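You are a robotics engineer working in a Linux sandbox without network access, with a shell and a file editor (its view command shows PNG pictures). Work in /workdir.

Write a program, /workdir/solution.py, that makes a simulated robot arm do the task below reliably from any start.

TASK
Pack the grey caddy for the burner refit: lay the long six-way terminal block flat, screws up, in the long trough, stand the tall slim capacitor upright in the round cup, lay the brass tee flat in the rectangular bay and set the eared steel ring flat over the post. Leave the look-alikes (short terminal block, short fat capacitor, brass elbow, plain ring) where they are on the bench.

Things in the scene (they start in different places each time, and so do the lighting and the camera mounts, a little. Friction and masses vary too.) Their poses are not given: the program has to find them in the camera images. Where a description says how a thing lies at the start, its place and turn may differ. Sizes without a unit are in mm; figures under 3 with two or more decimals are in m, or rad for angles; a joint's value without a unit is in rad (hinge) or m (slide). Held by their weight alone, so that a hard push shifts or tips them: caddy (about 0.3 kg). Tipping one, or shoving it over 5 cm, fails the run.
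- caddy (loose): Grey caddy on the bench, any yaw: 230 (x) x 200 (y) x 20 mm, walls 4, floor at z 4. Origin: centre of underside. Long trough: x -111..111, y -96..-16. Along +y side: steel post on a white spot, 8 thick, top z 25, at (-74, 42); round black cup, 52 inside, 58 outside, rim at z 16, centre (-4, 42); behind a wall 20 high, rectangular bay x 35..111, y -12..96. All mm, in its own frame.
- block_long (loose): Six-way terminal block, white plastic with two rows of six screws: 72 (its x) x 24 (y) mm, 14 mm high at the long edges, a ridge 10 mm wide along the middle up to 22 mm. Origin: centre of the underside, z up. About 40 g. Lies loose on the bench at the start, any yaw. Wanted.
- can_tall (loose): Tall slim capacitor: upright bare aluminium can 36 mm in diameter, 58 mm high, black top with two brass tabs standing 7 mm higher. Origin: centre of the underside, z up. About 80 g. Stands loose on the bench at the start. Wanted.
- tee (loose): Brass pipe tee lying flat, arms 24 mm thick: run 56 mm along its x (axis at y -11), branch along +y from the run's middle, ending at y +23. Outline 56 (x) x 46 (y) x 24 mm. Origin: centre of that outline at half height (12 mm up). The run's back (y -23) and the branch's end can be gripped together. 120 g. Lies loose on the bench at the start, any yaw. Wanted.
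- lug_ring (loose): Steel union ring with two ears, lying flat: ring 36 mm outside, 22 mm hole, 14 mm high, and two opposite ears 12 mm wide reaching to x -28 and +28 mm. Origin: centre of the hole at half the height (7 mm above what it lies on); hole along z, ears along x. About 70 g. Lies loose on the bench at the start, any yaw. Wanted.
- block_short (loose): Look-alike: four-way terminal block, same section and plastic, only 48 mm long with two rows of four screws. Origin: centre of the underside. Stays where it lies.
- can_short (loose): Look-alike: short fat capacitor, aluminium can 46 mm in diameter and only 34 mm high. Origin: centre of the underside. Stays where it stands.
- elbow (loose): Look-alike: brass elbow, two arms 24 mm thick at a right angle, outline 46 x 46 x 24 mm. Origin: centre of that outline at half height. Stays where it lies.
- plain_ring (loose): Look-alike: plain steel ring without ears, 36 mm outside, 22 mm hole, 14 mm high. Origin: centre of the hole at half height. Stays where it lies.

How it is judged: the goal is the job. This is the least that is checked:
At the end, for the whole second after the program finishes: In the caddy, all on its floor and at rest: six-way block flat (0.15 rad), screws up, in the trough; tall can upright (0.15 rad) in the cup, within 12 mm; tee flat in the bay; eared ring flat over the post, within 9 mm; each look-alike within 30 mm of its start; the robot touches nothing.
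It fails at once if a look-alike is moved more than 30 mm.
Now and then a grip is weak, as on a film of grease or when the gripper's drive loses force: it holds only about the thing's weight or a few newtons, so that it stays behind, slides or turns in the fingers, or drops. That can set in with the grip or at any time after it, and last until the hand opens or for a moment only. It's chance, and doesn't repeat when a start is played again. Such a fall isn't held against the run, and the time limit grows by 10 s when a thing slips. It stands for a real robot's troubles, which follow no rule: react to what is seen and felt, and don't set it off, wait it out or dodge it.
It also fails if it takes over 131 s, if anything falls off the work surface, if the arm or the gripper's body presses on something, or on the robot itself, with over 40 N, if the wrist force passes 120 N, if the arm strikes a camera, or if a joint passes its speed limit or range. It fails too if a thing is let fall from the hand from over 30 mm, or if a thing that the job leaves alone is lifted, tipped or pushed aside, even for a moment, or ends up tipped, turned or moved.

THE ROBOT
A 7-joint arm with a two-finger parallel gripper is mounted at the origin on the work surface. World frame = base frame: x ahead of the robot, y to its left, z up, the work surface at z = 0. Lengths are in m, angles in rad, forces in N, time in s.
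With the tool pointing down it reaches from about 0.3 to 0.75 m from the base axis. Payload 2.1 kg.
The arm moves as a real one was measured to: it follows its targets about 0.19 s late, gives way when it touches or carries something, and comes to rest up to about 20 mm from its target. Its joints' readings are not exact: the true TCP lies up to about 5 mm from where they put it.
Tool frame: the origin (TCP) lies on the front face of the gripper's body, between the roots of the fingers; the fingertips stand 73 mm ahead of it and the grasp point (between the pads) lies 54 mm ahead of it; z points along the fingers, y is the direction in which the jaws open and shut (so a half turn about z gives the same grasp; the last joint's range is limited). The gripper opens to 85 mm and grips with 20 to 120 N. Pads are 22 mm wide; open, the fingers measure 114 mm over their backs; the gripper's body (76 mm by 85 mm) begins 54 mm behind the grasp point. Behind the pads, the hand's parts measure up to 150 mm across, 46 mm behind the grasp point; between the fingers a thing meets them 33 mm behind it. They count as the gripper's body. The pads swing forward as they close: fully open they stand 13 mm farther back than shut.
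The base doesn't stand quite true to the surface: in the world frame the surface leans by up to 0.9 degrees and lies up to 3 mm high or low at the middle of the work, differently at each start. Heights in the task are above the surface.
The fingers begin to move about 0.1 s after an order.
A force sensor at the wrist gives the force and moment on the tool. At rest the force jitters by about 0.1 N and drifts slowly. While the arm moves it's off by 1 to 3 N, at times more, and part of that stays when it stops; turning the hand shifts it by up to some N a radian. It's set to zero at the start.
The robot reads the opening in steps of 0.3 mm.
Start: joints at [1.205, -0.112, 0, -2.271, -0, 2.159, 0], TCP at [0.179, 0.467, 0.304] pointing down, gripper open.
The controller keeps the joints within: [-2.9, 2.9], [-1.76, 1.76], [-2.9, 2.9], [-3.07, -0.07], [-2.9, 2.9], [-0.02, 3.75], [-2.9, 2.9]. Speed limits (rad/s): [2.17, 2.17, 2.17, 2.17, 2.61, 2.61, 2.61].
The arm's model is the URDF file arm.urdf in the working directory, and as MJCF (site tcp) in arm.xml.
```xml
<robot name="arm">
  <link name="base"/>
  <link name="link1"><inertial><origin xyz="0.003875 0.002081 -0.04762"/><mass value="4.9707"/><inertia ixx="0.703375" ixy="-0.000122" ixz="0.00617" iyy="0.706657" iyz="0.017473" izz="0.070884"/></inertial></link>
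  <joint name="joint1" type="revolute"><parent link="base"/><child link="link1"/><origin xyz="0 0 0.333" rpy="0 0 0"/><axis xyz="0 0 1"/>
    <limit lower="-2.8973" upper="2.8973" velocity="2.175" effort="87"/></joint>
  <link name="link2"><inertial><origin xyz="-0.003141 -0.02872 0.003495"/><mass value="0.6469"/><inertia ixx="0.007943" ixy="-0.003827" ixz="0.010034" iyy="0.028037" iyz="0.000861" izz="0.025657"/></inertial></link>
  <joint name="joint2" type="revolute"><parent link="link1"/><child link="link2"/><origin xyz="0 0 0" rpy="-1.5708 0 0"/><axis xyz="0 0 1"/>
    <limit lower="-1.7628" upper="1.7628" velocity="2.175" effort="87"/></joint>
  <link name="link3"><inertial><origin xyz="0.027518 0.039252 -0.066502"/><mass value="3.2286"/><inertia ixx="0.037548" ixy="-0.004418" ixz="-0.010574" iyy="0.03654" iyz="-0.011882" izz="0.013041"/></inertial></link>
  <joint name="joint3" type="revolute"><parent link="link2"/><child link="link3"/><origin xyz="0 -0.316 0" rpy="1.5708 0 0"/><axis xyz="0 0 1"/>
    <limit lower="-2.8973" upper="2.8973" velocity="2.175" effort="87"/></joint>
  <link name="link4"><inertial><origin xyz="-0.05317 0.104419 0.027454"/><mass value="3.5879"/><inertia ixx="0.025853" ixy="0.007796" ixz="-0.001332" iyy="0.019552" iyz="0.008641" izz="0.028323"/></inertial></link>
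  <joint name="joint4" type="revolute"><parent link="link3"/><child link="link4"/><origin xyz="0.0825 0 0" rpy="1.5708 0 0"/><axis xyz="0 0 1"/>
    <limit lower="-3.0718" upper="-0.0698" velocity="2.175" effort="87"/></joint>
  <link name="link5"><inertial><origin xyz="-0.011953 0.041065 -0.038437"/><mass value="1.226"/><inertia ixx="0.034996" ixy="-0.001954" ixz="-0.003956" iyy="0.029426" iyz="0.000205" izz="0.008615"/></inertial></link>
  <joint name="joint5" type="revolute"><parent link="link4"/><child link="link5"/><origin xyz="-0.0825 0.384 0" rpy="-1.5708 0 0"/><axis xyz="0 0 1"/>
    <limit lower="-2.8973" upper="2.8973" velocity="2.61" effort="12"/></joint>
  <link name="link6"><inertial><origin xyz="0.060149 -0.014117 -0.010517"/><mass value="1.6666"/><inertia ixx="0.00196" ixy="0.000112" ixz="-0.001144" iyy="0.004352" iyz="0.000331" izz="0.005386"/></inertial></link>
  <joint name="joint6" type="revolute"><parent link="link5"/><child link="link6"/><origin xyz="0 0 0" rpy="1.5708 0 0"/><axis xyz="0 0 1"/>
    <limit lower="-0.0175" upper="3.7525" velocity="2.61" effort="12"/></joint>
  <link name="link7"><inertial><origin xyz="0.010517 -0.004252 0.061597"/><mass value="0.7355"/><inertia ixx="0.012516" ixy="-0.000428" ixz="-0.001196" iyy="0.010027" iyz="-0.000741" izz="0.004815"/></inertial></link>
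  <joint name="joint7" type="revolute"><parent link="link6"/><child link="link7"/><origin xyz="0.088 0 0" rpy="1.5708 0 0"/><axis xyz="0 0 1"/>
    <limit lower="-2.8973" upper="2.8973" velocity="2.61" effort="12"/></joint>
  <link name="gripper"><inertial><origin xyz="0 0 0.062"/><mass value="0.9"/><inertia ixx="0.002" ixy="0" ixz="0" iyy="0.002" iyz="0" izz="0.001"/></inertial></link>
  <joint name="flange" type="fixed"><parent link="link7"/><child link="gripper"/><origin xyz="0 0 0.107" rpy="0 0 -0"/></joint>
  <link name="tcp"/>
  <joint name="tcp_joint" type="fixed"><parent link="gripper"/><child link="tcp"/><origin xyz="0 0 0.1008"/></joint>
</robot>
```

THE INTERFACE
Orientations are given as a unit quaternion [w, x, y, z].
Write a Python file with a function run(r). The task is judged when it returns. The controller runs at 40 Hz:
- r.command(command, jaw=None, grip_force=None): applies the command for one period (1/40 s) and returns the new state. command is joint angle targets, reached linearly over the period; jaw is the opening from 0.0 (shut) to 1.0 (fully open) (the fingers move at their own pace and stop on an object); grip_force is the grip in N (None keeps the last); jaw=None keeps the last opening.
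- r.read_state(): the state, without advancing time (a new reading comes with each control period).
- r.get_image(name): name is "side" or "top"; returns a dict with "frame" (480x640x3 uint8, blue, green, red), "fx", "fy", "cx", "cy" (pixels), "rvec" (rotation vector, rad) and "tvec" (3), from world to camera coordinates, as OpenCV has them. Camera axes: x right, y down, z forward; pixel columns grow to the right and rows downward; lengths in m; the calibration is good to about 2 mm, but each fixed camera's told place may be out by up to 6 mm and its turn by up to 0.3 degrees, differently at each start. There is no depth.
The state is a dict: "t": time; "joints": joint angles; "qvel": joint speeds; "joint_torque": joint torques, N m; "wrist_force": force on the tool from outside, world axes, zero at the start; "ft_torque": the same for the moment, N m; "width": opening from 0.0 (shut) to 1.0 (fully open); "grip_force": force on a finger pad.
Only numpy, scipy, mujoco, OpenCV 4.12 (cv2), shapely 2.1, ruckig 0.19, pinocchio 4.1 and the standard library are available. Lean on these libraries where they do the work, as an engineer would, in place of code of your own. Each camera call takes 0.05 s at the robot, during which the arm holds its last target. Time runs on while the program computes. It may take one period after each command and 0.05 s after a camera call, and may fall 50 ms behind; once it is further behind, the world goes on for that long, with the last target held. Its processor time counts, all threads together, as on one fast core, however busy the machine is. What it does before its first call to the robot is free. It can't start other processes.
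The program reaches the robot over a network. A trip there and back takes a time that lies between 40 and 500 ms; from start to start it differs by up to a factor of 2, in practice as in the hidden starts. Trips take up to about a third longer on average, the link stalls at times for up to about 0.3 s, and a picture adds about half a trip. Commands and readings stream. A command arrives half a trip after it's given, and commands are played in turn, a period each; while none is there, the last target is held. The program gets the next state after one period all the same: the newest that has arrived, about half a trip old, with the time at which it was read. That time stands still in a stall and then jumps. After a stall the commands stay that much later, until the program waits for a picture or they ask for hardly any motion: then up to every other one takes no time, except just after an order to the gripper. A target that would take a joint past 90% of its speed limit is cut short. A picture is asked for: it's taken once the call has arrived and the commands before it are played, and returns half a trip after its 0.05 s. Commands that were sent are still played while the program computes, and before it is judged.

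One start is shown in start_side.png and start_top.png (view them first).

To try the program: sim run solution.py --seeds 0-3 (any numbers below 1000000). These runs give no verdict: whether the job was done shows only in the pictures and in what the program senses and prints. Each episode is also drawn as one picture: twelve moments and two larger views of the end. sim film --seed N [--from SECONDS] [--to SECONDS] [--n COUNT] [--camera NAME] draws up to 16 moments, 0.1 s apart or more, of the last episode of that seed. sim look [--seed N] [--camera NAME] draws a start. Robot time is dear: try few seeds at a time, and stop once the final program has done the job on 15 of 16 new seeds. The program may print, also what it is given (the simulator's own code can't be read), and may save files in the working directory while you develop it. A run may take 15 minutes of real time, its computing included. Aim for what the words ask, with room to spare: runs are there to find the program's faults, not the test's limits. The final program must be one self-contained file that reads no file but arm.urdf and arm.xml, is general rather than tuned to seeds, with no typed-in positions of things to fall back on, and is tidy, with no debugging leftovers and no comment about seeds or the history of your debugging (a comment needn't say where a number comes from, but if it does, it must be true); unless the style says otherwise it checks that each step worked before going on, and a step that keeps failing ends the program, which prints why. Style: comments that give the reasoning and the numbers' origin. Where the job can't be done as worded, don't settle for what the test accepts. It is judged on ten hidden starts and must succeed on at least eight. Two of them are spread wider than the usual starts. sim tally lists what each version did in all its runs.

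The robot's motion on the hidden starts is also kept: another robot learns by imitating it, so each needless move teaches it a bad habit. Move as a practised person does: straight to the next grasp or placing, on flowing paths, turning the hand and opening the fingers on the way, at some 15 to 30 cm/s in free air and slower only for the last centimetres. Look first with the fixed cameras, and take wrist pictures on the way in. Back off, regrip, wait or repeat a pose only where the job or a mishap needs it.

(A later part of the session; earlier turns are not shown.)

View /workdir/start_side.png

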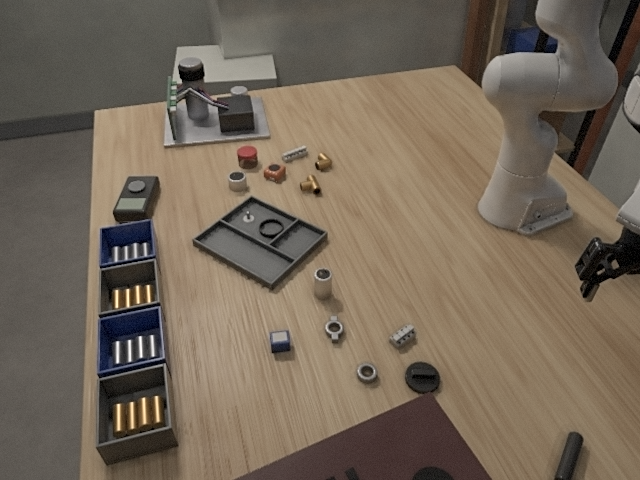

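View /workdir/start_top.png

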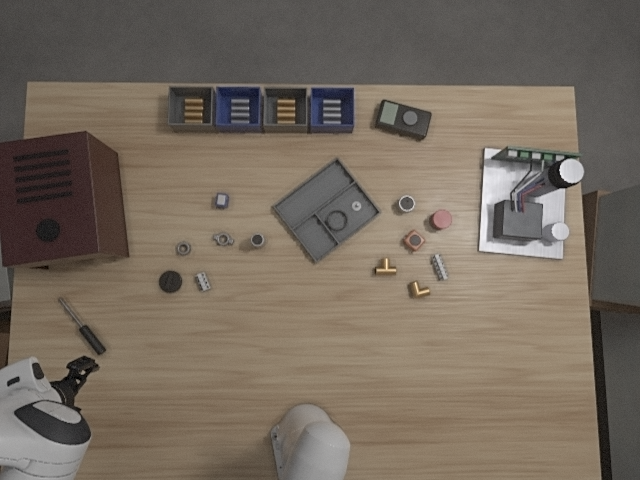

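```bash
cd /workdir; cat > solution.py <<'E'
"""Pack the caddy: terminal block, tee, eared ring and tall capacitor.

Seeing    Each part is drawn from the task's dimensions and the drawing is fitted to the pictures.
Aiming    Cameras, joint readings and bench are together out by more than the ring's 7 mm of play
          on the post, so a Kalman filter estimates their errors from things that are seen twice:
          the parts in both cameras, the hand in a camera and in its own joint readings.
Moving    Lift, travel and descent overlap into one arc; a model of the soft servo is fed forward.
Checking  Finger opening and wrist force watch every carry, and a last look checks the whole job.

Lengths are in m, except in the drawings, which are in mm like the task's.
"""
from collections import deque, namedtuple

import cv2
import numpy as np
import pinocchio as pin
import ruckig
from scipy.optimize import linear_sum_assignment
from shapely import LineString, MultiPoint, Point, Polygon, affinity

cv2.setNumThreads(1)    # all threads' time is charged, so more of them gain nothing

MM = 1e-3
DT = 1 / 40
FULL_OPENING = 85 * MM


class Failure(Exception):
    """The job cannot go on; the message says why."""


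class Mishap(Exception):
    """This try at a part went wrong; the part has to be found again."""


def rot_z(angle):
    c, s = np.cos(angle), np.sin(angle)
    return np.array([[c, -s, 0], [s, c, 0], [0, 0, 1]])


def turned(vector, angle):
    return rot_z(angle)[:2, :2] @ vector


# ---------------------------------------------------------------- drawings

# How each material looks from above: mean and spread of the three features (see `features`),
# brightness taken relative to the surroundings. Rounded from fits to pictures of this bench.
PAINT = {
    'white': ((.2, .02, 0), (.2, .04, .02)),
    'white side': ((-.1, .06, 0), (.35, .06, .02)),
    'screw': ((-.6, .04, 0), (.3, .05, .02)),
    'steel': ((0, .02, 0), (.4, .04, .02)),
    'rim': ((.3, .04, 0), (.25, .04, .02)),
    'mirror': ((-.25, .24, 0), (.3, .1, .02)),      # upright bare metal shows the wood around it
    'hole': ((-.45, .32, 0), (.3, .07, .02)),
    'black': ((-.85, .02, 0), (.25, .04, .02)),
    'brass': ((.05, .45, .04), (.3, .08, .02)),
    'brass side': ((-.55, .48, .04), (.3, .08, .02)),
    'grey': ((-.3, 0, 0), (.3, .05, .02)),
    'grey side': ((-.6, .03, 0), (.3, .05, .02)),
}


def box(x0, x1, y0, y1, z0, z1):
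    return np.array([(x, y, z) for x in (x0, x1) for y in (y0, y1) for z in (z0, z1)]) * MM


def disc(x, y, z, radius, corners=16):
    t = np.linspace(0, 2 * np.pi, corners, endpoint=False)
    return np.column_stack([x + radius * np.cos(t), y + radius * np.sin(t), 0 * t + z]) * MM


def rod(a, b, radius, corners=16):
    across = disc(0, 0, 0, radius, corners)[:, :2] @ np.linalg.svd([np.subtract(b, a)])[2][1:]
    return np.vstack([np.multiply(end, MM) + across for end in (a, b)])


class Shape:
    """Convex pieces (paint, corners), drawn in the given order, in a frame on the underside.

    `mark` is the height of the features that fix the shape's place in a picture, and `turn` the
    angle after which it looks the same again (0 for a round one).
    """

    def __init__(self, pieces, mark=0, turn=0):
        self.paints = list(dict.fromkeys(paint for paint, _ in pieces))
        self.points = np.vstack([corners for _, corners in pieces])
        ends = np.cumsum([len(corners) for _, corners in pieces])
        self.pieces = [(self.paints.index(paint), slice(end - len(corners), end))
                       for (paint, corners), end in zip(pieces, ends)]
        self.mark = mark * MM
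        self.turn = turn
        self.radius = np.hypot(*self.points[:, :2].T).max()
        self.height = self.points[:, 2].max()

    def footprint(self, pose):
        return MultiPoint(turned(self.points[:, :2].T, pose[2]).T + pose[:2]).convex_hull


def block_shape(ways):
    half = 6 * ways
    screws = [('screw', disc(x, y, 15, 3, 8)) for x in range(6 - half, half, 12) for y in (-8.5, 8.5)]
    return Shape([('white side', box(-half, half, -12, 12, 0, 14)), ('white', box(-half, half, -12, 12, 14, 14)),
                  *screws, ('white side', box(-half, half, -5, 5, 14, 22)),
                  ('white', box(-half, half, -5, 5, 22, 22))], 14, np.pi)


def can_shape(radius, height):
    return Shape([('mirror', rod((0, 0, 0), (0, 0, height), radius)), ('rim', disc(0, 0, height, radius)),
                  ('black', disc(0, 0, height, radius - 3.5))], height)


def ring_shape(ears):
    sides = [('mirror', rod((0, 0, 0), (0, 0, 14), 18))] + ears * [('mirror', box(-28, 28, -6, 6, 0, 14))]
    tops = [('steel', disc(0, 0, 14, 18))] + ears * [('steel', box(-28, 28, -6, 6, 14, 14))]
    return Shape(sides + tops + [('hole', disc(0, 0, 14, 11))], 12, np.pi * ears)


def pipe_shape(*arms):
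    """A round pipe shows as a bright crest between dark flanks."""
    layers = (('brass side', 12, 12), ('brass', 14, 6.5))
    return Shape([(paint, rod((*a, z), (*b, z), radius)) for paint, z, radius in layers for a, b in arms],
                 12, 2 * np.pi)


def caddy_shape():
    walls = [(-115, 115, -100, -96), (-115, 115, 96, 100), (-115, -111, -100, 100), (111, 115, -100, 100),
             (-111, 111, -16, -12), (31, 35, -12, 96)]
    rims = np.array([disc(-4, 42, z, radius) for z in (4, 16) for radius in (26, 29)])
    cup = [('black', rims[:, [i - 1, i]].reshape(-1, 3)) for i in range(rims.shape[1])]
    return Shape([('grey', box(-115, 115, -100, 100, 0, 4)), ('white', disc(-74, 42, 4, 14)),
                  ('grey side', rod((-74, 42, 4), (-74, 42, 25), 4, 8)), *cup,
                  *[('grey side', box(*wall, 2, 20)) for wall in walls],
                  *[('grey', box(*wall, 20, 20)) for wall in walls]], 10, 2 * np.pi)


def knuckle(opening):
    """(y, z) in mm, tool frame, of the pivot that carries a pad; it swings on a 57.5 mm link."""
    out = opening / MM / 2 - 5.5
    return np.array([13.2 + out, np.sqrt(57.5 ** 2 - out ** 2) - 29.1])


def setback(opening):
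    """How far the fingertips stand behind their place when shut: 13 mm fully open, as the task says."""
    return (knuckle(0)[1] - knuckle(opening)[1]) * MM


def hand_shape(opening):
    """The gripper in the tool frame: a Robotiq 2F-85's linkage, thicknesses fitted to side pictures."""
    def link(a, b, half_width, radius):
        return np.vstack([rod((-half_width, *end), (half_width, *end), radius, 8) for end in (a, b)])

    root, drive, pivot = np.array([13.2, -29.1]), np.array([30.6, -35.1]), knuckle(opening)
    swing = np.arctan2(*knuckle(FULL_OPENING) - root) - np.arctan2(*pivot - root)
    crank, heel = drive + turned((31.5, -4.1), swing), pivot + (18, -6.5)
    pad, tip = opening / MM / 2, pivot[1] + 44.8
    finger = [link(root, pivot, 12.3, 5.6), link(drive, crank, 3.7, 5.2), link(crank, heel, 10.8, 5.6),
              link(heel, pivot, 8.4, 4.1), link(pivot, (pad + 7.6, tip - 14), 6.6, 5.6),
              box(-11, 11, pad, pad + 4.3, tip - 37.5, tip)]
    body = np.vstack([disc(0, 0, -69, 37.5), box(-14.6, 14.6, -34, 34, -35, -35),
                      box(-14.6, 14.6, -17.4, 17.4, -8, -8)])
    return Shape([('black', p) for p in [*finger, *[p * (1, -1, 1) for p in finger], body]])


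CADDY = caddy_shape()
GREY_SHAPES = {'block': block_shape(6), 'short block': block_shape(4),
               'can': can_shape(18, 58), 'short can': can_shape(23, 34),
               'ring': ring_shape(True), 'plain ring': ring_shape(False)}
BRASS_SHAPES = {'tee': pipe_shape(((-28, -11), (28, -11)), ((0, -11), (0, 23))),
                'elbow': pipe_shape(((-19, -11), (23, -11)), ((-11, -19), (-11, 23)))}
SHAPES = GREY_SHAPES | BRASS_SHAPES

# The dark cap on top of the wrist shows where the hand is when the arm hides it from above.
# Its size and its place in the tool frame were fitted to pictures of the arm.
CAP_CENTRE = np.array([0, 0, -285 * MM])
CAP = Shape([('black', disc(0, 0, 0, 32.5, 32) + CAP_CENTRE)])
PAD_ROOT = np.array([0, 0, 20 * MM])    # middle of the part of the gripper matched from the side
TIP = np.array([0, 0, 73 * MM])


# ---------------------------------------------------------------- pictures

LUMA_BLUR, COLOUR_BLUR = .5, 1.9    # px; the cameras smear colour much more than brightness
NOISE = np.array([.2, .06, .025], np.float32)   # what the drawings leave unexplained, per feature


class Camera:
    """A pinhole camera; `error` corrects its told place (3) and turn (3)."""

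    def __init__(self, shot, error):
        told = cv2.Rodrigues(np.asarray(shot['rvec'], float))[0]
        self.centre = error[:3] - told.T @ shot['tvec']
        self.rotation = told @ cv2.Rodrigues(error[3:])[0]
        self.focal = np.array([shot['fx'], shot['fy']])
        self.middle = np.array([shot['cx'], shot['cy']])

    def project(self, points):
        p = (points - self.centre) @ self.rotation.T
        return p[..., :2] / p[..., 2:] * self.focal + self.middle

    def on_plane(self, pixels, plane, height=0.):
        """Where pixels' rays pass `height` above the plane z = plane @ (1, x, y)."""
        xy = (pixels - self.middle) / self.focal
        rays = np.concatenate([xy, np.ones_like(xy[..., :1])], -1) @ self.rotation
        normal = np.array([-plane[1], -plane[2], 1])
        return self.centre + rays * ((plane[0] + height - normal @ self.centre) / (rays @ normal))[..., None]


def blur(image, sigma):
    return cv2.GaussianBlur(image, (0, 0), sigma).reshape(image.shape)


def grown(mask, size):
    return cv2.dilate(mask.astype(np.uint8), cv2.getStructuringElement(cv2.MORPH_ELLIPSE, (size, size))) > 0


def features(frame):
    """Log brightness, warmth and yellowness. The last two are ratios, so shadows hardly move them."""
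    frame = frame.astype(np.float32)
    luma = cv2.cvtColor(frame, cv2.COLOR_BGR2GRAY) + 10
    soft = blur(luma, COLOUR_BLUR)
    b, g, r = cv2.split(frame)
    return cv2.merge([np.log(luma), (r - b) / soft, (g - (r + b) / 2) / soft])


def spread_over(image, known):
    """Smooth the known pixels and carry them on over the others."""
    known = known.astype(np.float32)
    stack = cv2.merge([*cv2.split(image * known[..., None]), known])
    stack = blur(stack, 1.2) + .02 * blur(stack, 5) + 1e-6 * np.float32(cv2.mean(stack))
    return stack[..., :3] / stack[..., 3:]


def quarter(image):
    return cv2.resize(image, None, fx=1 / 4, fy=1 / 4, interpolation=cv2.INTER_AREA)


def bare_bench(feat):
    """The picture as it would be with nothing on the wood, which fills most of its middle."""
    small = quarter(feat)
    bench = np.median(small[35:85, 40:120].reshape(-1, 3), 0)
    for tolerance in (.1, .06):
        change = np.abs(small - bench)
        bench = spread_over(small, ~grown((change[..., 1] > tolerance) | (change[..., 2] > .025), 3))
    return cv2.resize(bench, feat.shape[1::-1])


def coverage(shape, pixels, corner, size, fine=4):
    """The share of each pixel of a window that each paint covers: (feature, pixel, paint)."""
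    count = len(shape.paints)
    canvas = np.zeros((size[1] * fine, size[0] * fine, count), np.uint8)
    corners = np.rint(((pixels - corner + .5) * fine - .5) * 16).astype(np.int32)
    ink = (np.eye(count) * 255).tolist()
    for paint, part in shape.pieces:
        cv2.fillConvexPoly(canvas, cv2.convexHull(corners[part]), ink[paint], cv2.LINE_8, 4)
    cover = cv2.resize(canvas, tuple(size), interpolation=cv2.INTER_AREA) * np.float32(1 / 255)
    sharp, soft = (blur(cover, sigma).reshape(-1, count) for sigma in (LUMA_BLUR, COLOUR_BLUR))
    return np.stack([sharp, soft, soft])


def paint_prior(shape, cover):
    """Expected colours, their spreads (both in units of NOISE), and how firmly a fit is held to them."""
    mean, spread = (np.array([PAINT[p][i] for p in shape.paints], np.float32).T / NOISE[:, None] for i in (0, 1))
    return mean, spread, .3 * (cover[0].sum(0) + 5) / spread ** 2


def find_dark_outline(frame, camera, shape, tool, point, levels, reach):
    """Slide the outline of a dark part of the arm over a picture, up to `reach` px.

    Returns the pixel of `point` (tool frame), or None without a clear match. Brightness is clipped
    to `levels` so that only the step from dark to light counts, whatever lies behind.
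    """
    pixels = camera.project(shape.points @ tool.rotation.T + tool.translation)
    corner = pixels.min(0).astype(int) - 6
    size = pixels.max(0).astype(int) + 7 - corner
    if (corner < 0).any() or (corner + size > frame.shape[1::-1]).any():
        return None
    inside = coverage(shape, pixels, corner, size)[0].reshape(size[::-1])
    edge = blur(inside, 1.5) - inside
    if shape is not CAP:    # the white wrist overhangs the gripper's upper part
        edge[:max(0, int(camera.project(tool.act(np.array([0, 0, -45 * MM])))[1] - corner[1]))] = 0
    edge -= np.abs(edge) * edge.sum() / np.abs(edge).sum()
    patch = cv2.getRectSubPix(cv2.cvtColor(frame, cv2.COLOR_BGR2GRAY), tuple(size + 2 * reach),
                              tuple(corner + (size - 1) / 2), patchType=cv2.CV_32F)
    score = cv2.matchTemplate(np.clip(patch, *levels) / (levels[1] - levels[0]), edge, cv2.TM_CCORR)
    _, best, _, (u, v) = cv2.minMaxLoc(score / (edge ** 2).sum())
    if best < 1 or not (0 < u < 2 * reach and 0 < v < 2 * reach):     # clean matches score about 2
        return None
    between = [(a - c) / (2 * (a - 2 * b + c)) for a, b, c in (score[v, u - 1:u + 2], score[v - 1:v + 2, u])]
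    return camera.project(tool.act(point)) + (u - reach, v - reach) + between


Fit = namedtuple('Fit', 'pose cost')    # pose: x, y, yaw. cost: about the log of the unexplained share


class View:
    """One picture, the background expected in it, and the pixels that the arm leaves free."""

    def __init__(self, frame, camera, plane, hidden):
        self.camera, self.plane = camera, plane
        self.feat = features(frame)
        self.back = bare_bench(self.feat)
        self.seen = (~hidden).astype(np.float32)

    def project(self, points, pose):
        world = points @ rot_z(pose[2]).T + (pose[0], pose[1], 0)
        world[..., 2] += self.plane[0] + world[..., :2] @ self.plane[1:]
        return self.camera.project(world)

    def silhouette(self, shape, pose):
        mask = np.zeros(self.seen.shape, np.uint8)
        cv2.fillConvexPoly(mask, cv2.convexHull(np.rint(self.project(shape.points, pose)).astype(np.int32)), 1)
        return mask > 0

    def fit(self, shape, pose, steps=6, margin=7):
        """Refine a pose by Gauss-Newton, solving for the paints' colours at each step."""
        pose = np.array(pose, float)
        pixels = self.project(shape.points, pose)
        low = np.maximum(pixels.min(0).astype(int) - margin, 0)
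        high = np.minimum(pixels.max(0).astype(int) + margin + 1, self.seen.shape[::-1])
        if (high - low).min() < 2 * margin:
            return Fit(pose, np.inf)
        window, (columns, rows) = np.s_[low[1]:high[1], low[0]:high[0]], high - low
        feat, back = (np.ascontiguousarray((a[window] / NOISE).reshape(-1, 3).T) for a in (self.feat, self.back))
        seen = self.seen[window].ravel()
        per_pixel = np.linalg.inv([(self.project(shape.points, pose + d) - pixels).mean(0) / MM
                                   for d in np.eye(2, 3) * MM])
        twist = 1.5 * MM / shape.radius     # moves the outline by about half a pixel

        def draw(at):
            return coverage(shape, self.project(shape.points, at), low, high - low)

        cover = draw(pose)
        mean, spread, stiff = paint_prior(shape, cover)
        mean[0] += np.median(back[0])
        weight, settled = np.tile(seen, (3, 1)), False
        for step in range(steps + 1):
            rest = feat - (1 - cover.sum(2)) * back
            weighted = (cover * weight[..., None]).transpose(0, 2, 1)
            colour = np.linalg.solve(weighted @ cover + stiff[..., None] * np.eye(len(shape.paints), dtype=np.float32),
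                                     weighted @ rest[..., None] + (stiff * mean)[..., None])
            miss = rest - (cover @ colour)[..., 0]
            # Highlights count less, and darkness beside the part, its shadow, hardly at all.
            weight = seen / (1 + (miss / 2.5) ** 2)
            weight[0] *= 1 - .9 * np.clip(1 - 3 * cover[0].sum(1), 0, 1) * (miss[0] < 0)
            if settled or step == steps:
                break
            down, right = np.gradient(cover.reshape(3, rows, columns, -1), axis=(1, 2))
            rates = [-right, -down] + ([draw(pose + (0, 0, twist)) - cover] if shape.turn else [])
            contrast = colour.transpose(0, 2, 1) - back[..., None]
            slope = np.stack([np.einsum('fpk,fpk->fp', r.reshape(cover.shape), contrast).ravel() for r in rates])
            pull = slope * weight.ravel()
            move = np.clip(np.linalg.solve(pull @ slope.T + 1e-3 * np.eye(len(slope)), pull @ miss.ravel()), -2, 2)
            pose += (*move[:2] @ per_pixel, twist * move[2:].sum())
            settled = np.abs(move).max() < .06
            cover = draw(pose)
        near = weight * grown(cover[0].sum(1).reshape(rows, columns) > .5, 9).ravel()
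        unexplained = ((miss ** 2 * near).sum() + 1) / (((feat - back) ** 2 * near).sum() + 1)
        odd_colours = (((colour[..., 0] - mean) / spread) ** 2).sum(0).mean()
        return Fit(pose, np.log(unexplained) + odd_colours / 4)

    def search(self, shapes, spots, half=16):
        """For each shape, the best (gain, rough pose) at each spot, an array of (rows, columns) to try.

        The gain is the squared difference from the background that the drawing accounts for. All
        spots share drawings made for straight below the camera; `fit` adds the perspective.
        """
        change = (self.feat - self.back) * (self.seen[..., None] / NOISE)
        v, u = np.hstack(spots)
        groups = np.split(np.arange(len(u)), np.cumsum([spot.shape[1] for spot in spots])[:-1])
        n = 2 * half + 1
        windows = np.lib.stride_tricks.sliding_window_view(np.moveaxis(change, 2, 0), (n, n), (1, 2))
        patches = np.ascontiguousarray(windows[:, v - half, u - half]).reshape(3, len(u), -1)
        back = (self.back[v, u] * (0, 1, 1) / NOISE).T
        below = self.camera.centre[:2]
        for shape in shapes:
            corner = self.project(np.array([0, 0, shape.mark]), (*below, 0)) - half
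            yaws = np.arange(0, shape.turn or .1, np.pi / 10)
            cover = np.array([coverage(shape, self.project(shape.points, (*below, yaw)), corner, (n, n), 2)
                              for yaw in yaws])
            mean, _, stiff = paint_prior(shape, cover[0])
            prior = mean[:, None] - back[..., None]
            overlap = patches @ cover.transpose(1, 2, 0, 3).reshape(3, n * n, -1)
            pull = overlap.reshape(3, len(u), len(yaws), -1).transpose(2, 0, 1, 3) + stiff[:, None] * prior
            give = np.linalg.inv(cover.transpose(0, 1, 3, 2) @ cover + stiff[..., None] * np.eye(len(shape.paints)))
            gains = ((pull @ give) * pull - stiff[:, None] * prior ** 2).sum((1, 3))
            best = [group[gains[:, group].max(0).argmax()] for group in groups]
            places = self.camera.on_plane(np.column_stack([u[best], v[best]]), self.plane, shape.mark)
            yield [(gains[:, i].max(), (x, y, yaws[gains[:, i].argmax()])) for i, (x, y, _) in zip(best, places)]

    def blobs(self, mask, least, most):
        """(rows, columns) of the mask's patches that have a fitting area (px) and lie about in reach."""
        count, label, stats, centres = cv2.connectedComponentsWithStats(mask.astype(np.uint8))
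        found = []
        for i in range(1, count):
            left, top, width, height, area = stats[i]
            x, y, _ = self.camera.on_plane(centres[i], self.plane)
            if least < area < most and x > .15 and .25 < np.hypot(x, y) < .85 and abs(y) < .56:
                found.append(np.array(np.nonzero(label[top:top + height, left:left + width] == i)) + [[top], [left]])
        return found

    def find_caddy(self):
        """The caddy is the grey patch of its size: 230 x 200 mm is some 6000 px from above."""
        grey = (self.feat[..., 1] < .5 * self.back[..., 1]).astype(np.uint8)
        tries = []
        for blob in self.blobs(cv2.morphologyEx(grey, cv2.MORPH_OPEN, np.ones((15, 15))), 4000, 9000):
            outline = cv2.boxPoints(cv2.minAreaRect(blob[::-1].T.astype(np.int32)))
            corners = self.camera.on_plane(outline, self.plane, CADDY.mark)[:, :2]
            x, y = max(corners[1] - corners[0], corners[2] - corners[1], key=np.linalg.norm)
            tries += [self.fit(CADDY, (*corners.mean(0), np.arctan2(y, x) + flip), 0) for flip in (0, np.pi)]
        if not tries:
            raise Failure('the caddy is not to be seen')
        return self.fit(CADDY, min(tries, key=lambda fit: fit.cost).pose)

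    def find_parts(self, free):
        """Label the patches on the `free` bench all at once, so that each look-alike claims its own."""
        warmth, yellow = cv2.split(blur(self.feat[..., 1:], 1))
        grey = warmth < .72 * self.back[..., 1]
        brass = (warmth > self.back[..., 1] + .07) & (yellow > self.back[..., 2] - .01)
        nearby = np.mgrid[-4:5, -4:5].reshape(2, -1)[:, ::2]
        found = {}
        for shapes, mask in ((GREY_SHAPES, grey), (BRASS_SHAPES, brass)):
            spots = [nearby + np.rint(blob.mean(1)).astype(int)[:, None] for blob in self.blobs(mask & free, 50, 900)]
            if not spots:
                continue
            rough = list(self.search(shapes.values(), spots))
            top_gain = np.max([[gain for gain, _ in row] for row in rough], 0)
            fits = [[self.fit(shape, pose, 3) if gain > top / 2 else Fit(pose, np.inf)
                     for (gain, pose), top in zip(row, top_gain)] for shape, row in zip(shapes.values(), rough)]
            # Right labels cost -1 to -3; from 0 on, no label is as good.
            costs = np.minimum([[fit.cost for fit in row] for row in fits], 0)
            for i, j in zip(*linear_sum_assignment(costs)):
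                if costs[i, j] < 0:
                    name = list(shapes)[i]
                    found[name] = self.fit(shapes[name], fits[i][j].pose).pose
        return found

    def find_clutter(self, free):
        """Ground plans of whatever else is not wood, allowing for heights up to 40 mm."""
        change = np.abs(blur((self.feat - self.back)[..., 1:], 1))
        mask = ((change[..., 0] > .12) | (change[..., 1] > .05)) & free
        plans = []
        for contour in cv2.findContours(mask.astype(np.uint8), cv2.RETR_EXTERNAL, cv2.CHAIN_APPROX_SIMPLE)[0]:
            if 60 < cv2.contourArea(contour) < 1500:
                plans.append(MultiPoint(np.vstack([self.camera.on_plane(contour[:, 0], self.plane, height)[:, :2]
                                                   for height in (0, 40 * MM)])).convex_hull)
        v, u = np.nonzero(cv2.morphologyEx(mask.astype(np.uint8), cv2.MORPH_OPEN, np.ones((27, 27)))[::3, ::3])
        return plans, self.camera.on_plane(3 * np.column_stack([u, v]), self.plane)[:, :2]


# ---------------------------------------------------------------- the arm

MODEL = pin.buildModelFromUrdf('arm.urdf')
DATA = MODEL.createData()
TCP = MODEL.getFrameId('tcp')
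TIP_FRAME = MODEL.addFrame(pin.Frame('tip', MODEL.frames[TCP].parentJoint, TCP,
                                     MODEL.frames[TCP].placement * pin.SE3(np.eye(3), TIP), pin.OP_FRAME))
DATA = MODEL.createData()


def tool_frame(q):
    pin.forwardKinematics(MODEL, DATA, q)
    return pin.updateFramePlacement(MODEL, DATA, TCP)


def tip_jacobian(q):
    return pin.computeFrameJacobian(MODEL, DATA, q, TIP_FRAME, pin.LOCAL_WORLD_ALIGNED)


def hand_rotation(yaw, tilt):
    """Fingers down with the tool's x towards `yaw`, then tilted about the line in which the jaws shut."""
    return rot_z(yaw) @ pin.exp3(np.array([0, tilt, 0.])) @ np.diag([1., -1, -1])


def joint_step(q, position, rotation, centring=0.):
    """Newton step of the joints towards a fingertip pose, sparing joint 3 and drawing it to zero."""
    tool, jacobian = tool_frame(q), tip_jacobian(q)
    error = np.concatenate([position - tool.act(TIP), pin.log3(rotation @ tool.rotation.T)])
    drift = np.array([0, 0, -centring * q[2], 0, 0, 0, 0])
    eased = jacobian * (1, 1, .1, 1, 1, 1, 1)
    return drift + eased.T @ np.linalg.solve(eased @ jacobian.T + 1e-6 * np.eye(6), error - jacobian @ drift)


def joints_for(pose, q):
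    """Joints near `q` for a hand pose (x, y, z of the shut fingertips, yaw, tilt)."""
    rotation = hand_rotation(*pose[3:])
    for i in range(30):
        step = joint_step(q, pose[:3], rotation, .02 * (i == 0))
        q = q + step * min(1, .4 / (np.abs(step).max() + 1e-9))
        if np.abs(step).max() < 1e-4:
            break
    return q


def arm_mask(q, camera):
    """Pixels that the arm may hide: generous capsules along its links."""
    tool = tool_frame(q)
    chain = [np.zeros(3), *(DATA.oMi[i].translation.copy() for i in (1, 3, 4, 5, 7)),
             tool.act(CAP_CENTRE), tool.act(np.array([0, 0, -.1])), tool.translation, tool.act(TIP)]
    radii = np.array([.13, .12, .11, .11, .11, .07, .06, .09, .08, .05])
    chain = np.array(chain)
    depth = np.maximum((chain - camera.centre) @ camera.rotation[2], .1)
    pixels = camera.project(chain)[:, None] + (radii * camera.focal[0] / depth)[:, None, None] * disc(0, 0, 0, 1 / MM)[:, :2]
    mask = np.zeros((480, 640), np.uint8)
    for pair in zip(pixels, pixels[1:]):
        cv2.fillConvexPoly(mask, cv2.convexHull(np.vstack(pair).astype(np.int32)), 1)
    return mask > 0


def profile(distance, speed, acceleration, end_speed=0., duration=None):
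    """Distances covered, period by period, on a jerk-limited move from rest."""
    if distance < 1e-6:
        return np.zeros(1)
    request = ruckig.InputParameter(1)
    request.target_position, request.target_velocity = [distance], [end_speed]
    request.max_velocity, request.max_acceleration, request.max_jerk = [speed], [acceleration], [6 * acceleration]
    request.minimum_duration = duration
    path = ruckig.Trajectory(1)
    ruckig.Ruckig(1).calculate(request, path)
    times = np.arange(path.duration, 0, -DT)[::-1]
    return np.array([path.at_time(t)[0][0] for t in times])


class Arm:
    """Makes the arm follow hand poses, all in the frame of its own joint readings."""

    # The servo acts like springs and dampers at the joints and at the TCP, against dry friction.
    # These figures were fitted to its torque readings.
    JOINT_SPRING = np.array([35, 35, 55, 30, 35, 25, 14.])
    JOINT_DAMPER = np.array([4, 6, 5, 5.5, 3, 2, 1.1])
    TOOL_SPRING = np.repeat([350, 10.], 3)
    TOOL_DAMPER = np.repeat([30, 1.1], 3)
    FRICTION = np.array([.6, .9, .5, .9, .5, .7, .42])
    ROTOR = np.array([.161, .236, .154, .104, .0567, .0485, .033])  # armatures in arm.xml
    DELAY = 6       # periods from a command to its effect in the readings, measured
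    SPEED, ACCELERATION, TURN_RATE = .28, .7, 1.5
    CREEP = 25 * MM     # per second: touching at this speed was measured to give under 25 N
    GRIP = 50       # N; thirty times the heaviest part's weight

    def __init__(self, robot):
        self.robot = robot
        self.state = robot.read_state()
        self.q = np.array(self.state['joints'])
        self.pose = self.actual()
        self.rate, self.trim = np.zeros(7), np.zeros(7)
        self.past = deque([self.q] * 30, 30)
        self.forces = deque([0.] * 10, 10)
        self.jaw = FULL_OPENING
        self.holding = None     # width of the part in the hand
        self.steering = True    # off while touching, where the servo's give is wanted

    @property
    def opening(self):
        return self.state['width'] * FULL_OPENING

    def actual(self):
        tool = tool_frame(np.array(self.state['joints']))
        jaws = tool.rotation[:, 1]
        yaw = np.arctan2(jaws[0], -jaws[1])
        near = self.q[0] - self.q[6]
        yaw = near + (yaw - near + np.pi) % (2 * np.pi) - np.pi
        ahead = rot_z(-yaw) @ tool.rotation[:, 2]
        return np.array([*tool.act(TIP), yaw, np.arctan2(-ahead[0], -ahead[2])])

    def step(self, pose):
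        """One control period towards `pose`."""
        q = joints_for(pose, self.q)
        rate = (q - self.q) / DT
        speeding = np.clip((rate - self.rate) / DT, -5, 5)
        self.pose, self.q, self.rate = np.array(pose), q, rate
        self.past.appendleft(q)

        jacobian = pin.computeFrameJacobian(MODEL, DATA, q, TCP, pin.LOCAL_WORLD_ALIGNED)
        spring = np.diag(self.JOINT_SPRING) + jacobian.T * self.TOOL_SPRING @ jacobian
        damper = np.diag(self.JOINT_DAMPER) + jacobian.T * self.TOOL_DAMPER @ jacobian
        torque = (pin.rnea(MODEL, DATA, q, rate, speeding) - pin.computeGeneralizedGravity(MODEL, DATA, q)
                  + self.ROTOR * speeding + damper @ rate + self.FRICTION * np.tanh(rate / .01))

        # A stall in the link adds to the delay, so a reading is compared with the nearest point
        # of the recent path, not with the one that was due.
        error = np.zeros(7)
        if self.steering:
            read = np.array(self.state['joints'])
            path = np.array(self.past)[self.DELAY - 1:]
            due = tool_frame(path[np.argmin(np.linalg.norm(path - read, axis=1) + 1e-3 * np.arange(len(path)))])
            error = np.clip(joint_step(read, due.act(TIP), due.rotation), -.03, .03)
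            self.trim = np.clip(self.trim + 2 * DT * error, -.05, .05)
        target = q + np.linalg.solve(spring, torque) + self.trim + .4 * error
        self.state = self.robot.command(target, jaw=self.jaw / FULL_OPENING, grip_force=self.GRIP)
        self.forces.append(self.state['wrist_force'][2])

    def hold(self, until, seconds):
        """Keep the pose until a condition holds; says whether it did in time."""
        for _ in range(round(seconds / DT)):
            self.step(self.pose)
            if until():
                return True
        return False

    def settle(self, tolerance=1.5 * MM):
        self.hold(lambda: np.linalg.norm((self.actual() - self.pose)[:3]) < tolerance
                  and np.abs(self.state['qvel']).max() < .04, .6)

    def picture(self, name):
        shot = self.robot.get_image(name)
        self.state = self.robot.read_state()
        return shot

    def arc(self, goal, clear, end_speed=0.):
        """Poses from here to `goal` that keep the fingertips above `clear` while going sideways."""
        start, change = self.pose, goal - self.pose
        top = max(clear + 20 * MM, start[2], goal[2])
        length = max(np.hypot(*change[:2]), np.abs(change[3:]).max() * self.SPEED / self.TURN_RATE, MM)
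        across = profile(length, self.SPEED, self.ACCELERATION)
        up = profile(top - start[2], self.SPEED, self.ACCELERATION)
        down = profile(top - goal[2], self.SPEED, self.ACCELERATION * .7, end_speed)
        # The three overlap as far as they can with under 4 mm of travel below the clear height.
        across_from = max(0, np.searchsorted(up, clear - start[2]) - np.searchsorted(across, 4 * MM))
        arrived = across_from + np.searchsorted(across, length - 4 * MM)
        down_from = max(arrived - np.searchsorted(down, top - max(clear, goal[2] + 4 * MM)), len(up) - 5, 0)
        ticks = np.arange(max(across_from + len(across), down_from + len(down)))

        def spread(steps, first):
            return np.interp(ticks - first + 1, np.arange(len(steps) + 1), np.append(0, steps))

        poses = start + np.outer(spread(across, across_from) / length, change)
        poses[:, 2] = start[2] + spread(up, 0) - spread(down, down_from)
        return poses

    def brake(self):
        """Come to rest from the present speed within 0.3 s."""
        speed = tip_jacobian(self.q) @ self.rate
        for share in np.linspace(1, 0, 12):
            self.step(self.pose + share * DT * np.array([*speed[:3], speed[5], 0]))

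    def follow(self, poses, jaw=None, clear=-np.inf):
        """Play poses, setting the fingers to `jaw` once above `clear`. True if a touch ended it early.

        The force reading wanders by up to 3 N on the move, so a touch is a rise of 4 N within a
        quarter of a second, or 12 N in all, while going down.
        """
        self.steering = True
        for pose in poses:
            if jaw is not None and min(pose[2], self.actual()[2]) > clear - 10 * MM:
                self.jaw = jaw
            sinking = pose[2] < self.pose[2] and pose[2] < clear
            self.step(pose)
            if self.holding and self.opening < self.holding - 8 * MM:
                self.holding = None
                self.brake()
                raise Mishap('it slipped out of the fingers')
            if sinking and (self.forces[-1] > np.median(self.forces) + 4 or self.forces[-1] > 12):
                self.rest_here()
                return True
        return False

    def rest_here(self):
        self.pose[2] = self.actual()[2]
        self.q, self.rate = joints_for(self.pose, self.q), np.zeros(7)
        self.past.extend([self.q] * len(self.past))
        self.steering = False


# ---------------------------------------------------------------- calibration

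class Calibration:
    """Kalman filter over the errors of the cameras, the bench and the joint readings."""

    TOP, SIDE, BENCH, JOINTS = slice(0, 6), slice(6, 12), slice(12, 15), slice(15, 22)
    # About half the bounds the task gives: 6 mm and 0.3 degrees per camera, 3 mm and 0.9 degrees
    # for the bench, and joint errors that add up to 5 mm at the TCP.
    SPREAD = np.array([.003] * 12 + [.002, .008, .008] + [.003] * 7)
    MIDDLE = .5     # x of the middle of the work, where the bench's height is bounded

    def __init__(self, shots):
        self.shots = shots
        self.errors = np.zeros(len(self.SPREAD))
        self.covariance = np.diag(self.SPREAD ** 2)

    def camera(self, name, errors=None):
        errors = self.errors if errors is None else errors
        return Camera(self.shots[name], errors[self.TOP if name == 'top' else self.SIDE])

    def plane(self, errors=None):
        height, along_x, along_y = (self.errors if errors is None else errors)[self.BENCH]
        return np.array([height - self.MIDDLE * along_x, along_x, along_y])

    def bench_height(self, xy, errors=None):
        return self.plane(errors) @ (1, xy[0], xy[1])

    def tool(self, q, errors=None):
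        return tool_frame(q + (self.errors if errors is None else errors)[self.JOINTS])

    def tip_error(self, q):
        """From where the readings put the fingertips to where they are."""
        return self.tool(q).act(TIP) - tool_frame(q).act(TIP)

    def update(self, residual, noise):
        """Take in a measurement whose `residual(errors)` should be zero, unless it is 3.5 sigma off."""
        miss = np.atleast_1d(residual(self.errors))
        slope = np.column_stack([(residual(self.errors + d) - miss) / 1e-5 for d in 1e-5 * np.eye(len(self.errors))])
        trust = np.linalg.inv(slope @ self.covariance @ slope.T + noise ** 2 * np.eye(len(miss)))
        if miss @ trust @ miss > 3.5 ** 2:
            return False
        gain = self.covariance @ slope.T @ trust
        self.errors = self.errors - gain @ miss
        self.covariance = self.covariance - gain @ slope @ self.covariance
        return True

    # The noises below are a little above the scatter measured on pictures of this bench.

    def saw_twice(self, top_pixel, side_pixel, height):
        return self.update(lambda e: self.camera('side', e).project(
            self.camera('top', e).on_plane(top_pixel, self.plane(e), height)) - side_pixel, .5)

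    def saw_hand(self, name, frame, q, opening):
        shape, point, levels, noise = ((CAP, CAP_CENTRE, (70, 140), .3) if name == 'top' else
                                       (hand_shape(opening), PAD_ROOT, (45, 115), .6))
        pixel = find_dark_outline(frame, self.camera(name), shape, self.tool(q), point, levels, 12)
        return pixel is not None and self.update(
            lambda e: self.camera(name, e).project(self.tool(q, e).act(point)) - pixel, noise)

    def felt(self, q, height):
        """The shut fingertips' place was felt to be `height` above the bench."""
        def residual(errors):
            tip = self.tool(q, errors).act(TIP)
            return tip[2] - self.bench_height(tip, errors) - height
        return self.update(residual, .8 * MM)


# ---------------------------------------------------------------- the job

Sighting = namedtuple('Sighting', 'shape pixel yaw')    # kept in top pixels, to gain from later calibration
# Where the hand takes a part: its place and yaw in the part's frame, the width gripped, the
# fingertips' height over the underside, and a handicap (rad of wrist turn) for second choices.
Grasp = namedtuple('Grasp', 'offset yaw width height handicap')

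LOW = 3 * MM    # flat parts are gripped as deep as the bench's uncertain height allows
GRASPS = {
    'block': [Grasp((x * MM, 0), 0, 24 * MM, LOW, abs(x) / 20) for x in (0, -14, 14)],
    'tee': [Grasp((0, 0), 0, 46 * MM, LOW, 0), Grasp((0, -9 * MM), np.pi / 2, 56 * MM, LOW, 2.5)],
    # Up to 0.4 rad askew the pads still miss the ears.
    'ring': [Grasp((0, 0), yaw, 36 * MM, LOW, 2 * abs(yaw)) for yaw in (0, -.4, .4)]
            + [Grasp((0, 0), np.pi / 2, 56 * MM, LOW, 2.5)],
    # Above its centre of mass, and so that the fingers stay over the caddy's walls.
    'can': [Grasp((0, 0), yaw, 36 * MM, 22 * MM, 0) for yaw in np.arange(12) * np.pi / 12],
}
# Middle of each part's place in the caddy's frame. The tall can goes in last, or the other parts
# would have to be lifted over it.
HOME = {'block': (0, -56 * MM), 'tee': (73 * MM, 42 * MM), 'ring': (-74 * MM, 42 * MM), 'can': (-4 * MM, 42 * MM)}
FLOOR = 4 * MM
FINGER = 14.5 * MM      # (114 - 85) / 2
CLUTTER_HEIGHT = 50 * MM


class Job:
    def __init__(self, robot):
        self.arm = Arm(robot)
        shots = {name: self.arm.picture(name) for name in ('top', 'side')}
        self.calibration = Calibration(shots)
        top = self.view('top', shots['top'])
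        caddy = top.find_caddy().pose
        self.caddy = self.sighting(top, CADDY, caddy)
        free = ~grown(top.silhouette(CADDY, caddy), 7) & (top.seen > 0)
        poses = top.find_parts(free)
        if missing := [name for name in HOME if name not in poses]:
            raise Failure(f'not found on the bench: {", ".join(missing)}')
        self.parts = {name: self.sighting(top, SHAPES[name], pose) for name, pose in poses.items()}
        for name, pose in poses.items():
            free &= ~grown(top.silhouette(SHAPES[name], pose), 7)
        self.clutter, self.fixtures = top.find_clutter(free)
        self.match_cameras(top, caddy, self.view('side', shots['side']))
        self.hand_seen = False

    # ---- looking

    def view(self, name, shot):
        camera = self.calibration.camera(name)
        return View(shot['frame'], camera, self.calibration.plane(), arm_mask(np.array(self.arm.state['joints']), camera))

    @staticmethod
    def sighting(top, shape, pose):
        return Sighting(shape, top.project(np.array([0, 0, shape.mark]), pose), pose[2])

    def pose_of(self, sighting):
        place = self.calibration.camera('top').on_plane(sighting.pixel, self.calibration.plane(), sighting.shape.mark)
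        return np.array([place[0], place[1], sighting.yaw])

    def match_cameras(self, top, caddy, side):
        """Find in the side picture what the top one shows; the caddy first, as it is hard to mistake."""
        fit = side.fit(CADDY, caddy, 8, 12)
        for end in np.array([(-80 * MM, 0, CADDY.mark), (80 * MM, 0, CADDY.mark)]):
            self.calibration.saw_twice(top.project(end, caddy), side.project(end, fit.pose), CADDY.mark)
        for part in self.parts.values():
            side.camera, side.plane = self.calibration.camera('side'), self.calibration.plane()
            fit = side.fit(part.shape, self.pose_of(part))
            if fit.cost < -.7:      # else something stands in front of it
                mark = np.array([0, 0, part.shape.mark])
                self.calibration.saw_twice(part.pixel, side.project(mark, fit.pose), part.shape.mark)

    def look_at_hand(self):
        """With the arm at rest. The side picture comes first, before any order has moved the fingers."""
        opening = self.arm.opening
        for name in ('side', 'top'):
            shot = self.arm.picture(name)
            self.hand_seen |= self.calibration.saw_hand(name, shot['frame'], np.array(self.arm.state['joints']), opening)

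    # ---- planning

    def obstacles(self, but):
        """(ground plan, height) of everything loose except the named part."""
        things = [(part.shape.footprint(self.pose_of(part)), part.shape.height + 7 * MM * ('can' in name))
                  for name, part in self.parts.items() if name != but]
        return [*things, (CADDY.footprint(self.pose_of(self.caddy)), 30 * MM),
                *[(plan, CLUTTER_HEIGHT) for plan in self.clutter]]

    def clear_height(self, goal, but=None):
        """Height, in the arm's frame, that passes 15 mm over everything near the way to `goal`."""
        way = LineString([self.arm.pose[:2], goal[:2]])
        tallest = max((height for plan, height in self.obstacles(but) if plan.distance(way) < 60 * MM), default=0)
        return self.for_arm(goal[:2], tallest + 15 * MM, goal[3])[2]

    def for_arm(self, xy, height, yaw, tilt=0.):
        """The pose by the joint readings that puts the fingertips `height` above the bench at `xy`."""
        pose = np.array([xy[0], xy[1], self.calibration.bench_height(xy) + height, yaw, tilt])
        pose[:3] -= self.calibration.tip_error(joints_for(pose, self.arm.q))
        return pose

    def hand_place(self):
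        """Where the fingertips truly are: xy, height above the bench, yaw."""
        tip = self.calibration.tool(np.array(self.arm.state['joints'])).act(TIP)
        return tip[:2], tip[2] - self.calibration.bench_height(tip), self.arm.actual()[3]

    @staticmethod
    def wrist_yaws(xy, yaw):
        """The yaws half a turn apart that leave the last joint 0.3 rad from its stops."""
        bearing = np.arctan2(xy[1], xy[0])
        return [a for a in yaw + np.pi * np.arange(-4, 5) if abs(bearing - a) < 2.6]

    def room(self, name, xy, yaw, grasp):
        """The least gap from the hand, shut on the part, to anything beside it."""
        def plan(half_x, half_y):
            return Polygon([xy + turned((i * half_x, j * half_y), yaw) for i, j in ((1, 1), (1, -1), (-1, -1), (-1, 1))])

        fingers = plan(11 * MM, grasp.width / 2 + FINGER)
        knuckles = plan(14 * MM, grasp.width / 2 + 33 * MM)     # from 45 mm above the fingertips on
        gaps = [(knuckles if height > grasp.height + 50 * MM else fingers).distance(other)
                for other, height in self.obstacles(name) if height > grasp.height]
        beyond = np.maximum(np.abs(turned((self.fixtures - xy).T, -yaw).T) - (38 * MM, 70 * MM), 0)
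        return min(gaps + [np.hypot(*beyond.T).min(initial=1)])

    def plan(self, name):
        """The grasp with room around it and the least turning: (grasp, room, yaw to take, yaw to put)."""
        pose, caddy = self.pose_of(self.parts[name]), self.pose_of(self.caddy)
        home = caddy[:2] + turned(HOME[name], caddy[2])
        options = []
        for grasp in GRASPS[name]:
            xy = pose[:2] + turned(grasp.offset, pose[2])
            room = self.room(name, xy, pose[2] + grasp.yaw, grasp)
            for take in self.wrist_yaws(xy, pose[2] + grasp.yaw):
                # Shutting along the caddy's y leaves the fingers most room in every compartment.
                for put in self.wrist_yaws(home, take if name == 'can' else caddy[2]):
                    cost = (abs(take - self.arm.pose[3]) + abs(put - take) + grasp.handicap
                            + max(0, 16 * MM - room) / (2.5 * MM))
                    options.append((cost, grasp, room, take, put))
        return min(options, key=lambda option: option[0])[1:]

    def next_part(self, left):
        """Parts hemmed in wait for their neighbours to go; the first one is fetched from the near side."""
        def rank(name):
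            far = not self.hand_seen and np.linalg.norm(self.pose_of(self.parts[name])[:2] - self.arm.pose[:2]) > .6
            return self.plan(name)[1] < 8 * MM, name == 'can', far
        return min(left, key=rank)

    # ---- handling

    def take(self, name, grasp, room, yaw):
        """Grip a part; returns its middle relative to the hand (along the tool's x, along the jaws)."""
        arm = self.arm
        jaw = min(grasp.width + 2 * np.clip(room / 2, 5 * MM, 11 * MM), FULL_OPENING)

        def goal():
            pose = self.pose_of(self.parts[name])
            return self.for_arm(pose[:2] + turned(grasp.offset, pose[2]), grasp.height - setback(grasp.width), yaw)

        clear = self.clear_height(goal())
        if not self.hand_seen:
            # Until the cameras have seen the hand it may be 15 mm off, too much to go down on.
            above = goal()
            above[2] = clear + 20 * MM
            arm.follow(arm.arc(above, clear), jaw, clear)
            arm.settle(4 * MM)
            self.look_at_hand()
            clear = above[2] - 20 * MM
        if arm.follow(arm.arc(goal(), clear), jaw, clear):
            height = self.hand_place()[1] + setback(jaw)
            if height > 6 * MM:
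                raise Mishap(f'a finger met something {height / MM:.0f} mm above the bench')
            self.calibration.felt(np.array(arm.state['joints']), -setback(jaw))
            arm.pose[2] = goal()[2]
        arm.settle()
        print('   at grasp', ((arm.actual() - arm.pose) * 1e3).round(1), 'room', round(room * 1e3), grasp)

        arm.jaw, arm.steering = 0, False
        arm.step(arm.pose)
        self.look_at_hand()
        arm.hold(lambda: arm.state['grip_force'] > arm.GRIP / 2 or arm.opening < grasp.width - 8 * MM, 1)
        if abs(arm.opening - grasp.width) > 4 * MM:
            arm.jaw = jaw
            arm.hold(lambda: arm.opening > jaw - 2 * MM, 1)
            raise Mishap('the fingers did not shut on its width')
        arm.holding = grasp.width
        xy, height, yaw = self.hand_place()
        middle = turned(self.pose_of(self.parts[name])[:2] - xy, -yaw)
        print('   gripped', round(arm.opening * 1e3, 1), round(arm.state['grip_force']), (middle * 1e3).round(1), round(height * 1e3, 1))
        across = -turned(grasp.offset, self.parts[name].yaw - yaw)[1]   # the jaws centre what they grip
        return np.array([middle[0], across]), height

    def lower(self, name, xy, yaw, middle, height, floor):
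        """Carry the part to `xy` and lower it until it touches; returns how much too high that was."""
        arm = self.arm
        goal = self.for_arm(xy - turned(middle, yaw), floor + height, yaw)
        clear = self.clear_height(goal, name) + height
        path = arm.arc(goal + (0, 0, 6 * MM, 0, 0), clear, arm.CREEP)
        creep = path[-1] - np.outer(np.arange(1, 32) * arm.CREEP * DT, (0, 0, 1, 0, 0))
        if not arm.follow(np.vstack([path, creep]), clear=clear):
            arm.rest_here()
        print('   at place', ((arm.actual() - goal) * 1e3).round(1))
        return arm.actual()[2] - goal[2]

    def let_go(self):
        arm = self.arm
        arm.jaw, arm.holding = min(arm.opening + 10 * MM, FULL_OPENING), None
        arm.step(arm.pose)
        self.look_at_hand()
        if not arm.hold(lambda: arm.opening > arm.jaw - 2 * MM, 1.5):
            raise Failure('the fingers do not open')

    def pack(self, name):
        grasp, room, take, put = self.plan(name)
        middle, height = self.take(name, grasp, room, take)
        caddy = self.pose_of(self.caddy)
        home = caddy[:2] + turned(HOME[name], caddy[2])
        high = self.lower(name, home, put, middle, height, FLOOR)
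        self.calibration.felt(np.array(self.arm.state['joints']), FLOOR + height)
        self.let_go()
        part, calibration = self.parts[name], self.calibration
        mark = np.append(home, calibration.bench_height(home) + part.shape.mark)
        self.parts[name] = Sighting(part.shape, calibration.camera('top').project(mark), part.yaw + put - take)
        print(f'{self.arm.state["t"]:5.1f} s: {name} put down')

    def stand_aside(self, area):
        """Make the shortest withdrawal that shows the top camera all the given points of the bench."""
        camera = self.calibration.camera('top')
        u, v = np.clip(camera.project(np.column_stack([area, np.zeros(len(area))])), 0, (639, 479)).astype(int).T
        spots = [np.array([*turned((reach, 0), bearing), .14, 0, 0])
                 for reach in (.33, .42, .51) for bearing in np.arange(-1.2, 1.21, .15)]
        for spot in sorted(spots, key=lambda s: np.linalg.norm(s[:2] - self.arm.pose[:2])):
            spot[3] = self.arm.pose[3] + np.arctan2(spot[1], spot[0]) - np.arctan2(self.arm.pose[1], self.arm.pose[0])
            if not arm_mask(joints_for(spot, self.arm.q), camera)[v, u].any():
                break
        self.arm.follow(self.arm.arc(spot, self.clear_height(spot)))
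        self.arm.settle(5 * MM)

    def run(self):
        left = list(HOME)
        while left:
            name = self.next_part(left)
            try:
                self.pack(name)
            except Mishap as mishap:
                print(f'{self.arm.state["t"]:5.1f} s: {name}: {mishap}')
            left.remove(name)
        self.stand_aside(np.array(CADDY.footprint(self.pose_of(self.caddy)).exterior.segmentize(.03).coords))
        self.arm.picture('top')
        self.arm.picture('side')


def run(r):
    try:
        Job(r).run()
    except Failure as failure:
        print(f'stopped: {failure}')
E
cat > dev/wrap.py <<'E'
import pickle,sys,numpy as np,traceback
src=open('/workdir/solution.py').read()
S={'__name__':'sol'};exec(compile(src,'solution.py','exec'),S)
class Tap:
    def __init__(s,r): s.r=r;s.log=[];s.pics=[];s.job=None
    def read_state(s): return s.r.read_state()
    def command(s,c,jaw=None,grip_force=None):
        st=s.r.command(c,jaw=jaw,grip_force=grip_force);s.log.append((np.array(c),s.job.arm.pose.copy(),s.job.arm.q.copy(),jaw,st));return st
    def get_image(s,n):
        d=s.r.get_image(n);s.pics.append((n,d,s.r.read_state(),len(s.log)));return d
def run(r):
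    t=Tap(r);j=None
    try:
        j=S['Job'].__new__(S['Job']);t.job=j;j.__init__(t);j.run()
    except Exception: traceback.print_exc(file=sys.stdout)
    i=abs(int(t.pics[0][1]['tvec'][0]*1e7));print('id',i,(j.calibration.errors/j.calibration.SPREAD).round(1).tolist())
    pickle.dump(dict(log=t.log,pics=t.pics,err=j.calibration.errors),open(f'/workdir/data/run_{i}.pkl','wb'))
E
cat > dev/go.sh <<'E'
#!/bin/bash
cd /workdir; sim run ${2:-dev/wrap.py} --seeds $1 | tee /tmp/out.txt
python - <<'P'
import re,os
for b in re.split(r'(?m)^(?=seed \d+:)',open('/tmp/out.txt').read()):
    m=re.match(r'seed (\d+):.*?\bid (\d+)',b,re.S)
    if m: os.rename(f'/workdir/data/run_{m[2]}.pkl',f'/workdir/data/r{m[1]}.pkl')
P
E
chmod +x dev/go.sh
cat > dev/fake.py <<'E'
import sys,pickle,time,numpy as np;sys.path.insert(0,'.')
import solution as S
class Fake:
    def __init__(s,seed):
        s.d=pickle.load(open(f'data/s{seed}.pkl','rb'));s.st=dict(t=0,joints=np.array([1.205,-0.107,0,-2.27,0,2.159,0]),qvel=np.zeros(7),wrist_force=np.zeros(3),width=1.,grip_force=0)
    def read_state(s):return s.st
    def get_image(s,n):return s.d[n+'0']
if __name__=='__main__':
  for seed in range(24):
    t=time.time();j=S.Job(Fake(seed));t=time.time()-t
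    print(seed,round(t,2),len(j.parts),len(j.clutter),len(j.fixtures),j.next_part(list(S.HOME)),[(n,round(j.plan(n)[1]*1e3),S.GRASPS[n].index(j.plan(n)[0])) for n in S.HOME])
E
export OPENBLAS_NUM_THREADS=1; python dev/fake.py
```

```text
0 1.04 8 8 11423 block [('block', 67, 0), ('tee', 65, 0), ('ring', 43, 0), ('can', 33, 5)]
1 0.86 8 8 11676 block [('block', 23, 0), ('tee', 45, 0), ('ring', 17, 2), ('can', 53, 5)]
2 1.03 8 9 11908 ring [('block', 28, 0), ('tee', 52, 0), ('ring', 33, 0), ('can', 20, 5)]
3 0.91 8 8 10858 block [('block', 35, 0), ('tee', 42, 0), ('ring', 24, 0), ('can', 54, 5)]
4 0.71 8 7 12113 block [('block', 42, 0), ('tee', 33, 1), ('ring', 104, 0), ('can', 84, 5)]
5 0.8 8 8 11556 block [('block', 31, 0), ('tee', 14, 0), ('ring', 58, 0), ('can', 52, 5)]
6 1.04 8 6 11535 ring [('block', 62, 0), ('tee', 87, 0), ('ring', 49, 0), ('can', 41, 5)]
7 0.92 8 6 11389 tee [('block', 37, 0), ('tee', 79, 0), ('ring', 9, 1), ('can', 19, 5)]
8 0.92 8 8 11550 block [('block', 54, 0), ('tee', 28, 0), ('ring', 45, 0), ('can', 32, 5)]
9 0.98 8 8 12008 tee [('block', 42, 0), ('tee', 45, 0), ('ring', 32, 0), ('can', 41, 5)]
10 0.93 8 7 11342 block [('block', 40, 0), ('tee', 33, 1), ('ring', 16, 1), ('can', 30, 5)]
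11 0.95 8 7 11956 tee [('block', 26, 0), ('tee', 15, 0), ('ring', 74, 0), ('can', 43, 5)]
12 0.86 8 10 11732 ring [('block', 34, 0), ('tee', 26, 1), ('ring', 21, 2), ('can', 18, 5)]
13 0.71 8 10 11255 tee [('block', 28, 0), ('tee', 47, 0), ('ring', 44, 0), ('can', 105, 5)]
14 0.84 8 8 9634 tee [('block', 81, 0), ('tee', 36, 0), ('ring', 42, 0), ('can', 61, 5)]
15 1.0 8 10 11285 ring [('block', 62, 0), ('tee', 4, 0), ('ring', 23, 0), ('can', 25, 5)]
16 1.15 8 6 11906 block [('block', 55, 0), ('tee', 21, 0), ('ring', 17, 0), ('can', 69, 5)]
17 1.29 8 6 11036 block [('block', 57, 0), ('tee', 59, 0), ('ring', 50, 0), ('can', 38, 5)]
18 1.06 8 7 11262 block [('block', 57, 0), ('tee', 24, 0), ('ring', 21, 0), ('can', 120, 5)]
19 1.01 8 9 12056 tee [('block', 89, 0), ('tee', 27, 0), ('ring', 41, 0), ('can', 19, 4)]
20 1.05 8 6 11596 block [('block', 16, 0), ('tee', 47, 0), ('ring', 27, 0), ('can', 17, 5)]
21 1.15 8 10 11358 block [('block', 34, 0), ('tee', 41, 1), ('ring', 52, 0), ('can', 82, 5)]
22 0.98 8 10 10629 block [('block', 91, 0), ('tee', 82, 0), ('ring', 24, 0), ('can', 16, 4)]
23 0.91 8 11 11518 block [('block', 45, 0), ('tee', 41, 0), ('ring', 30, 3), ('can', 36, 5)]
```

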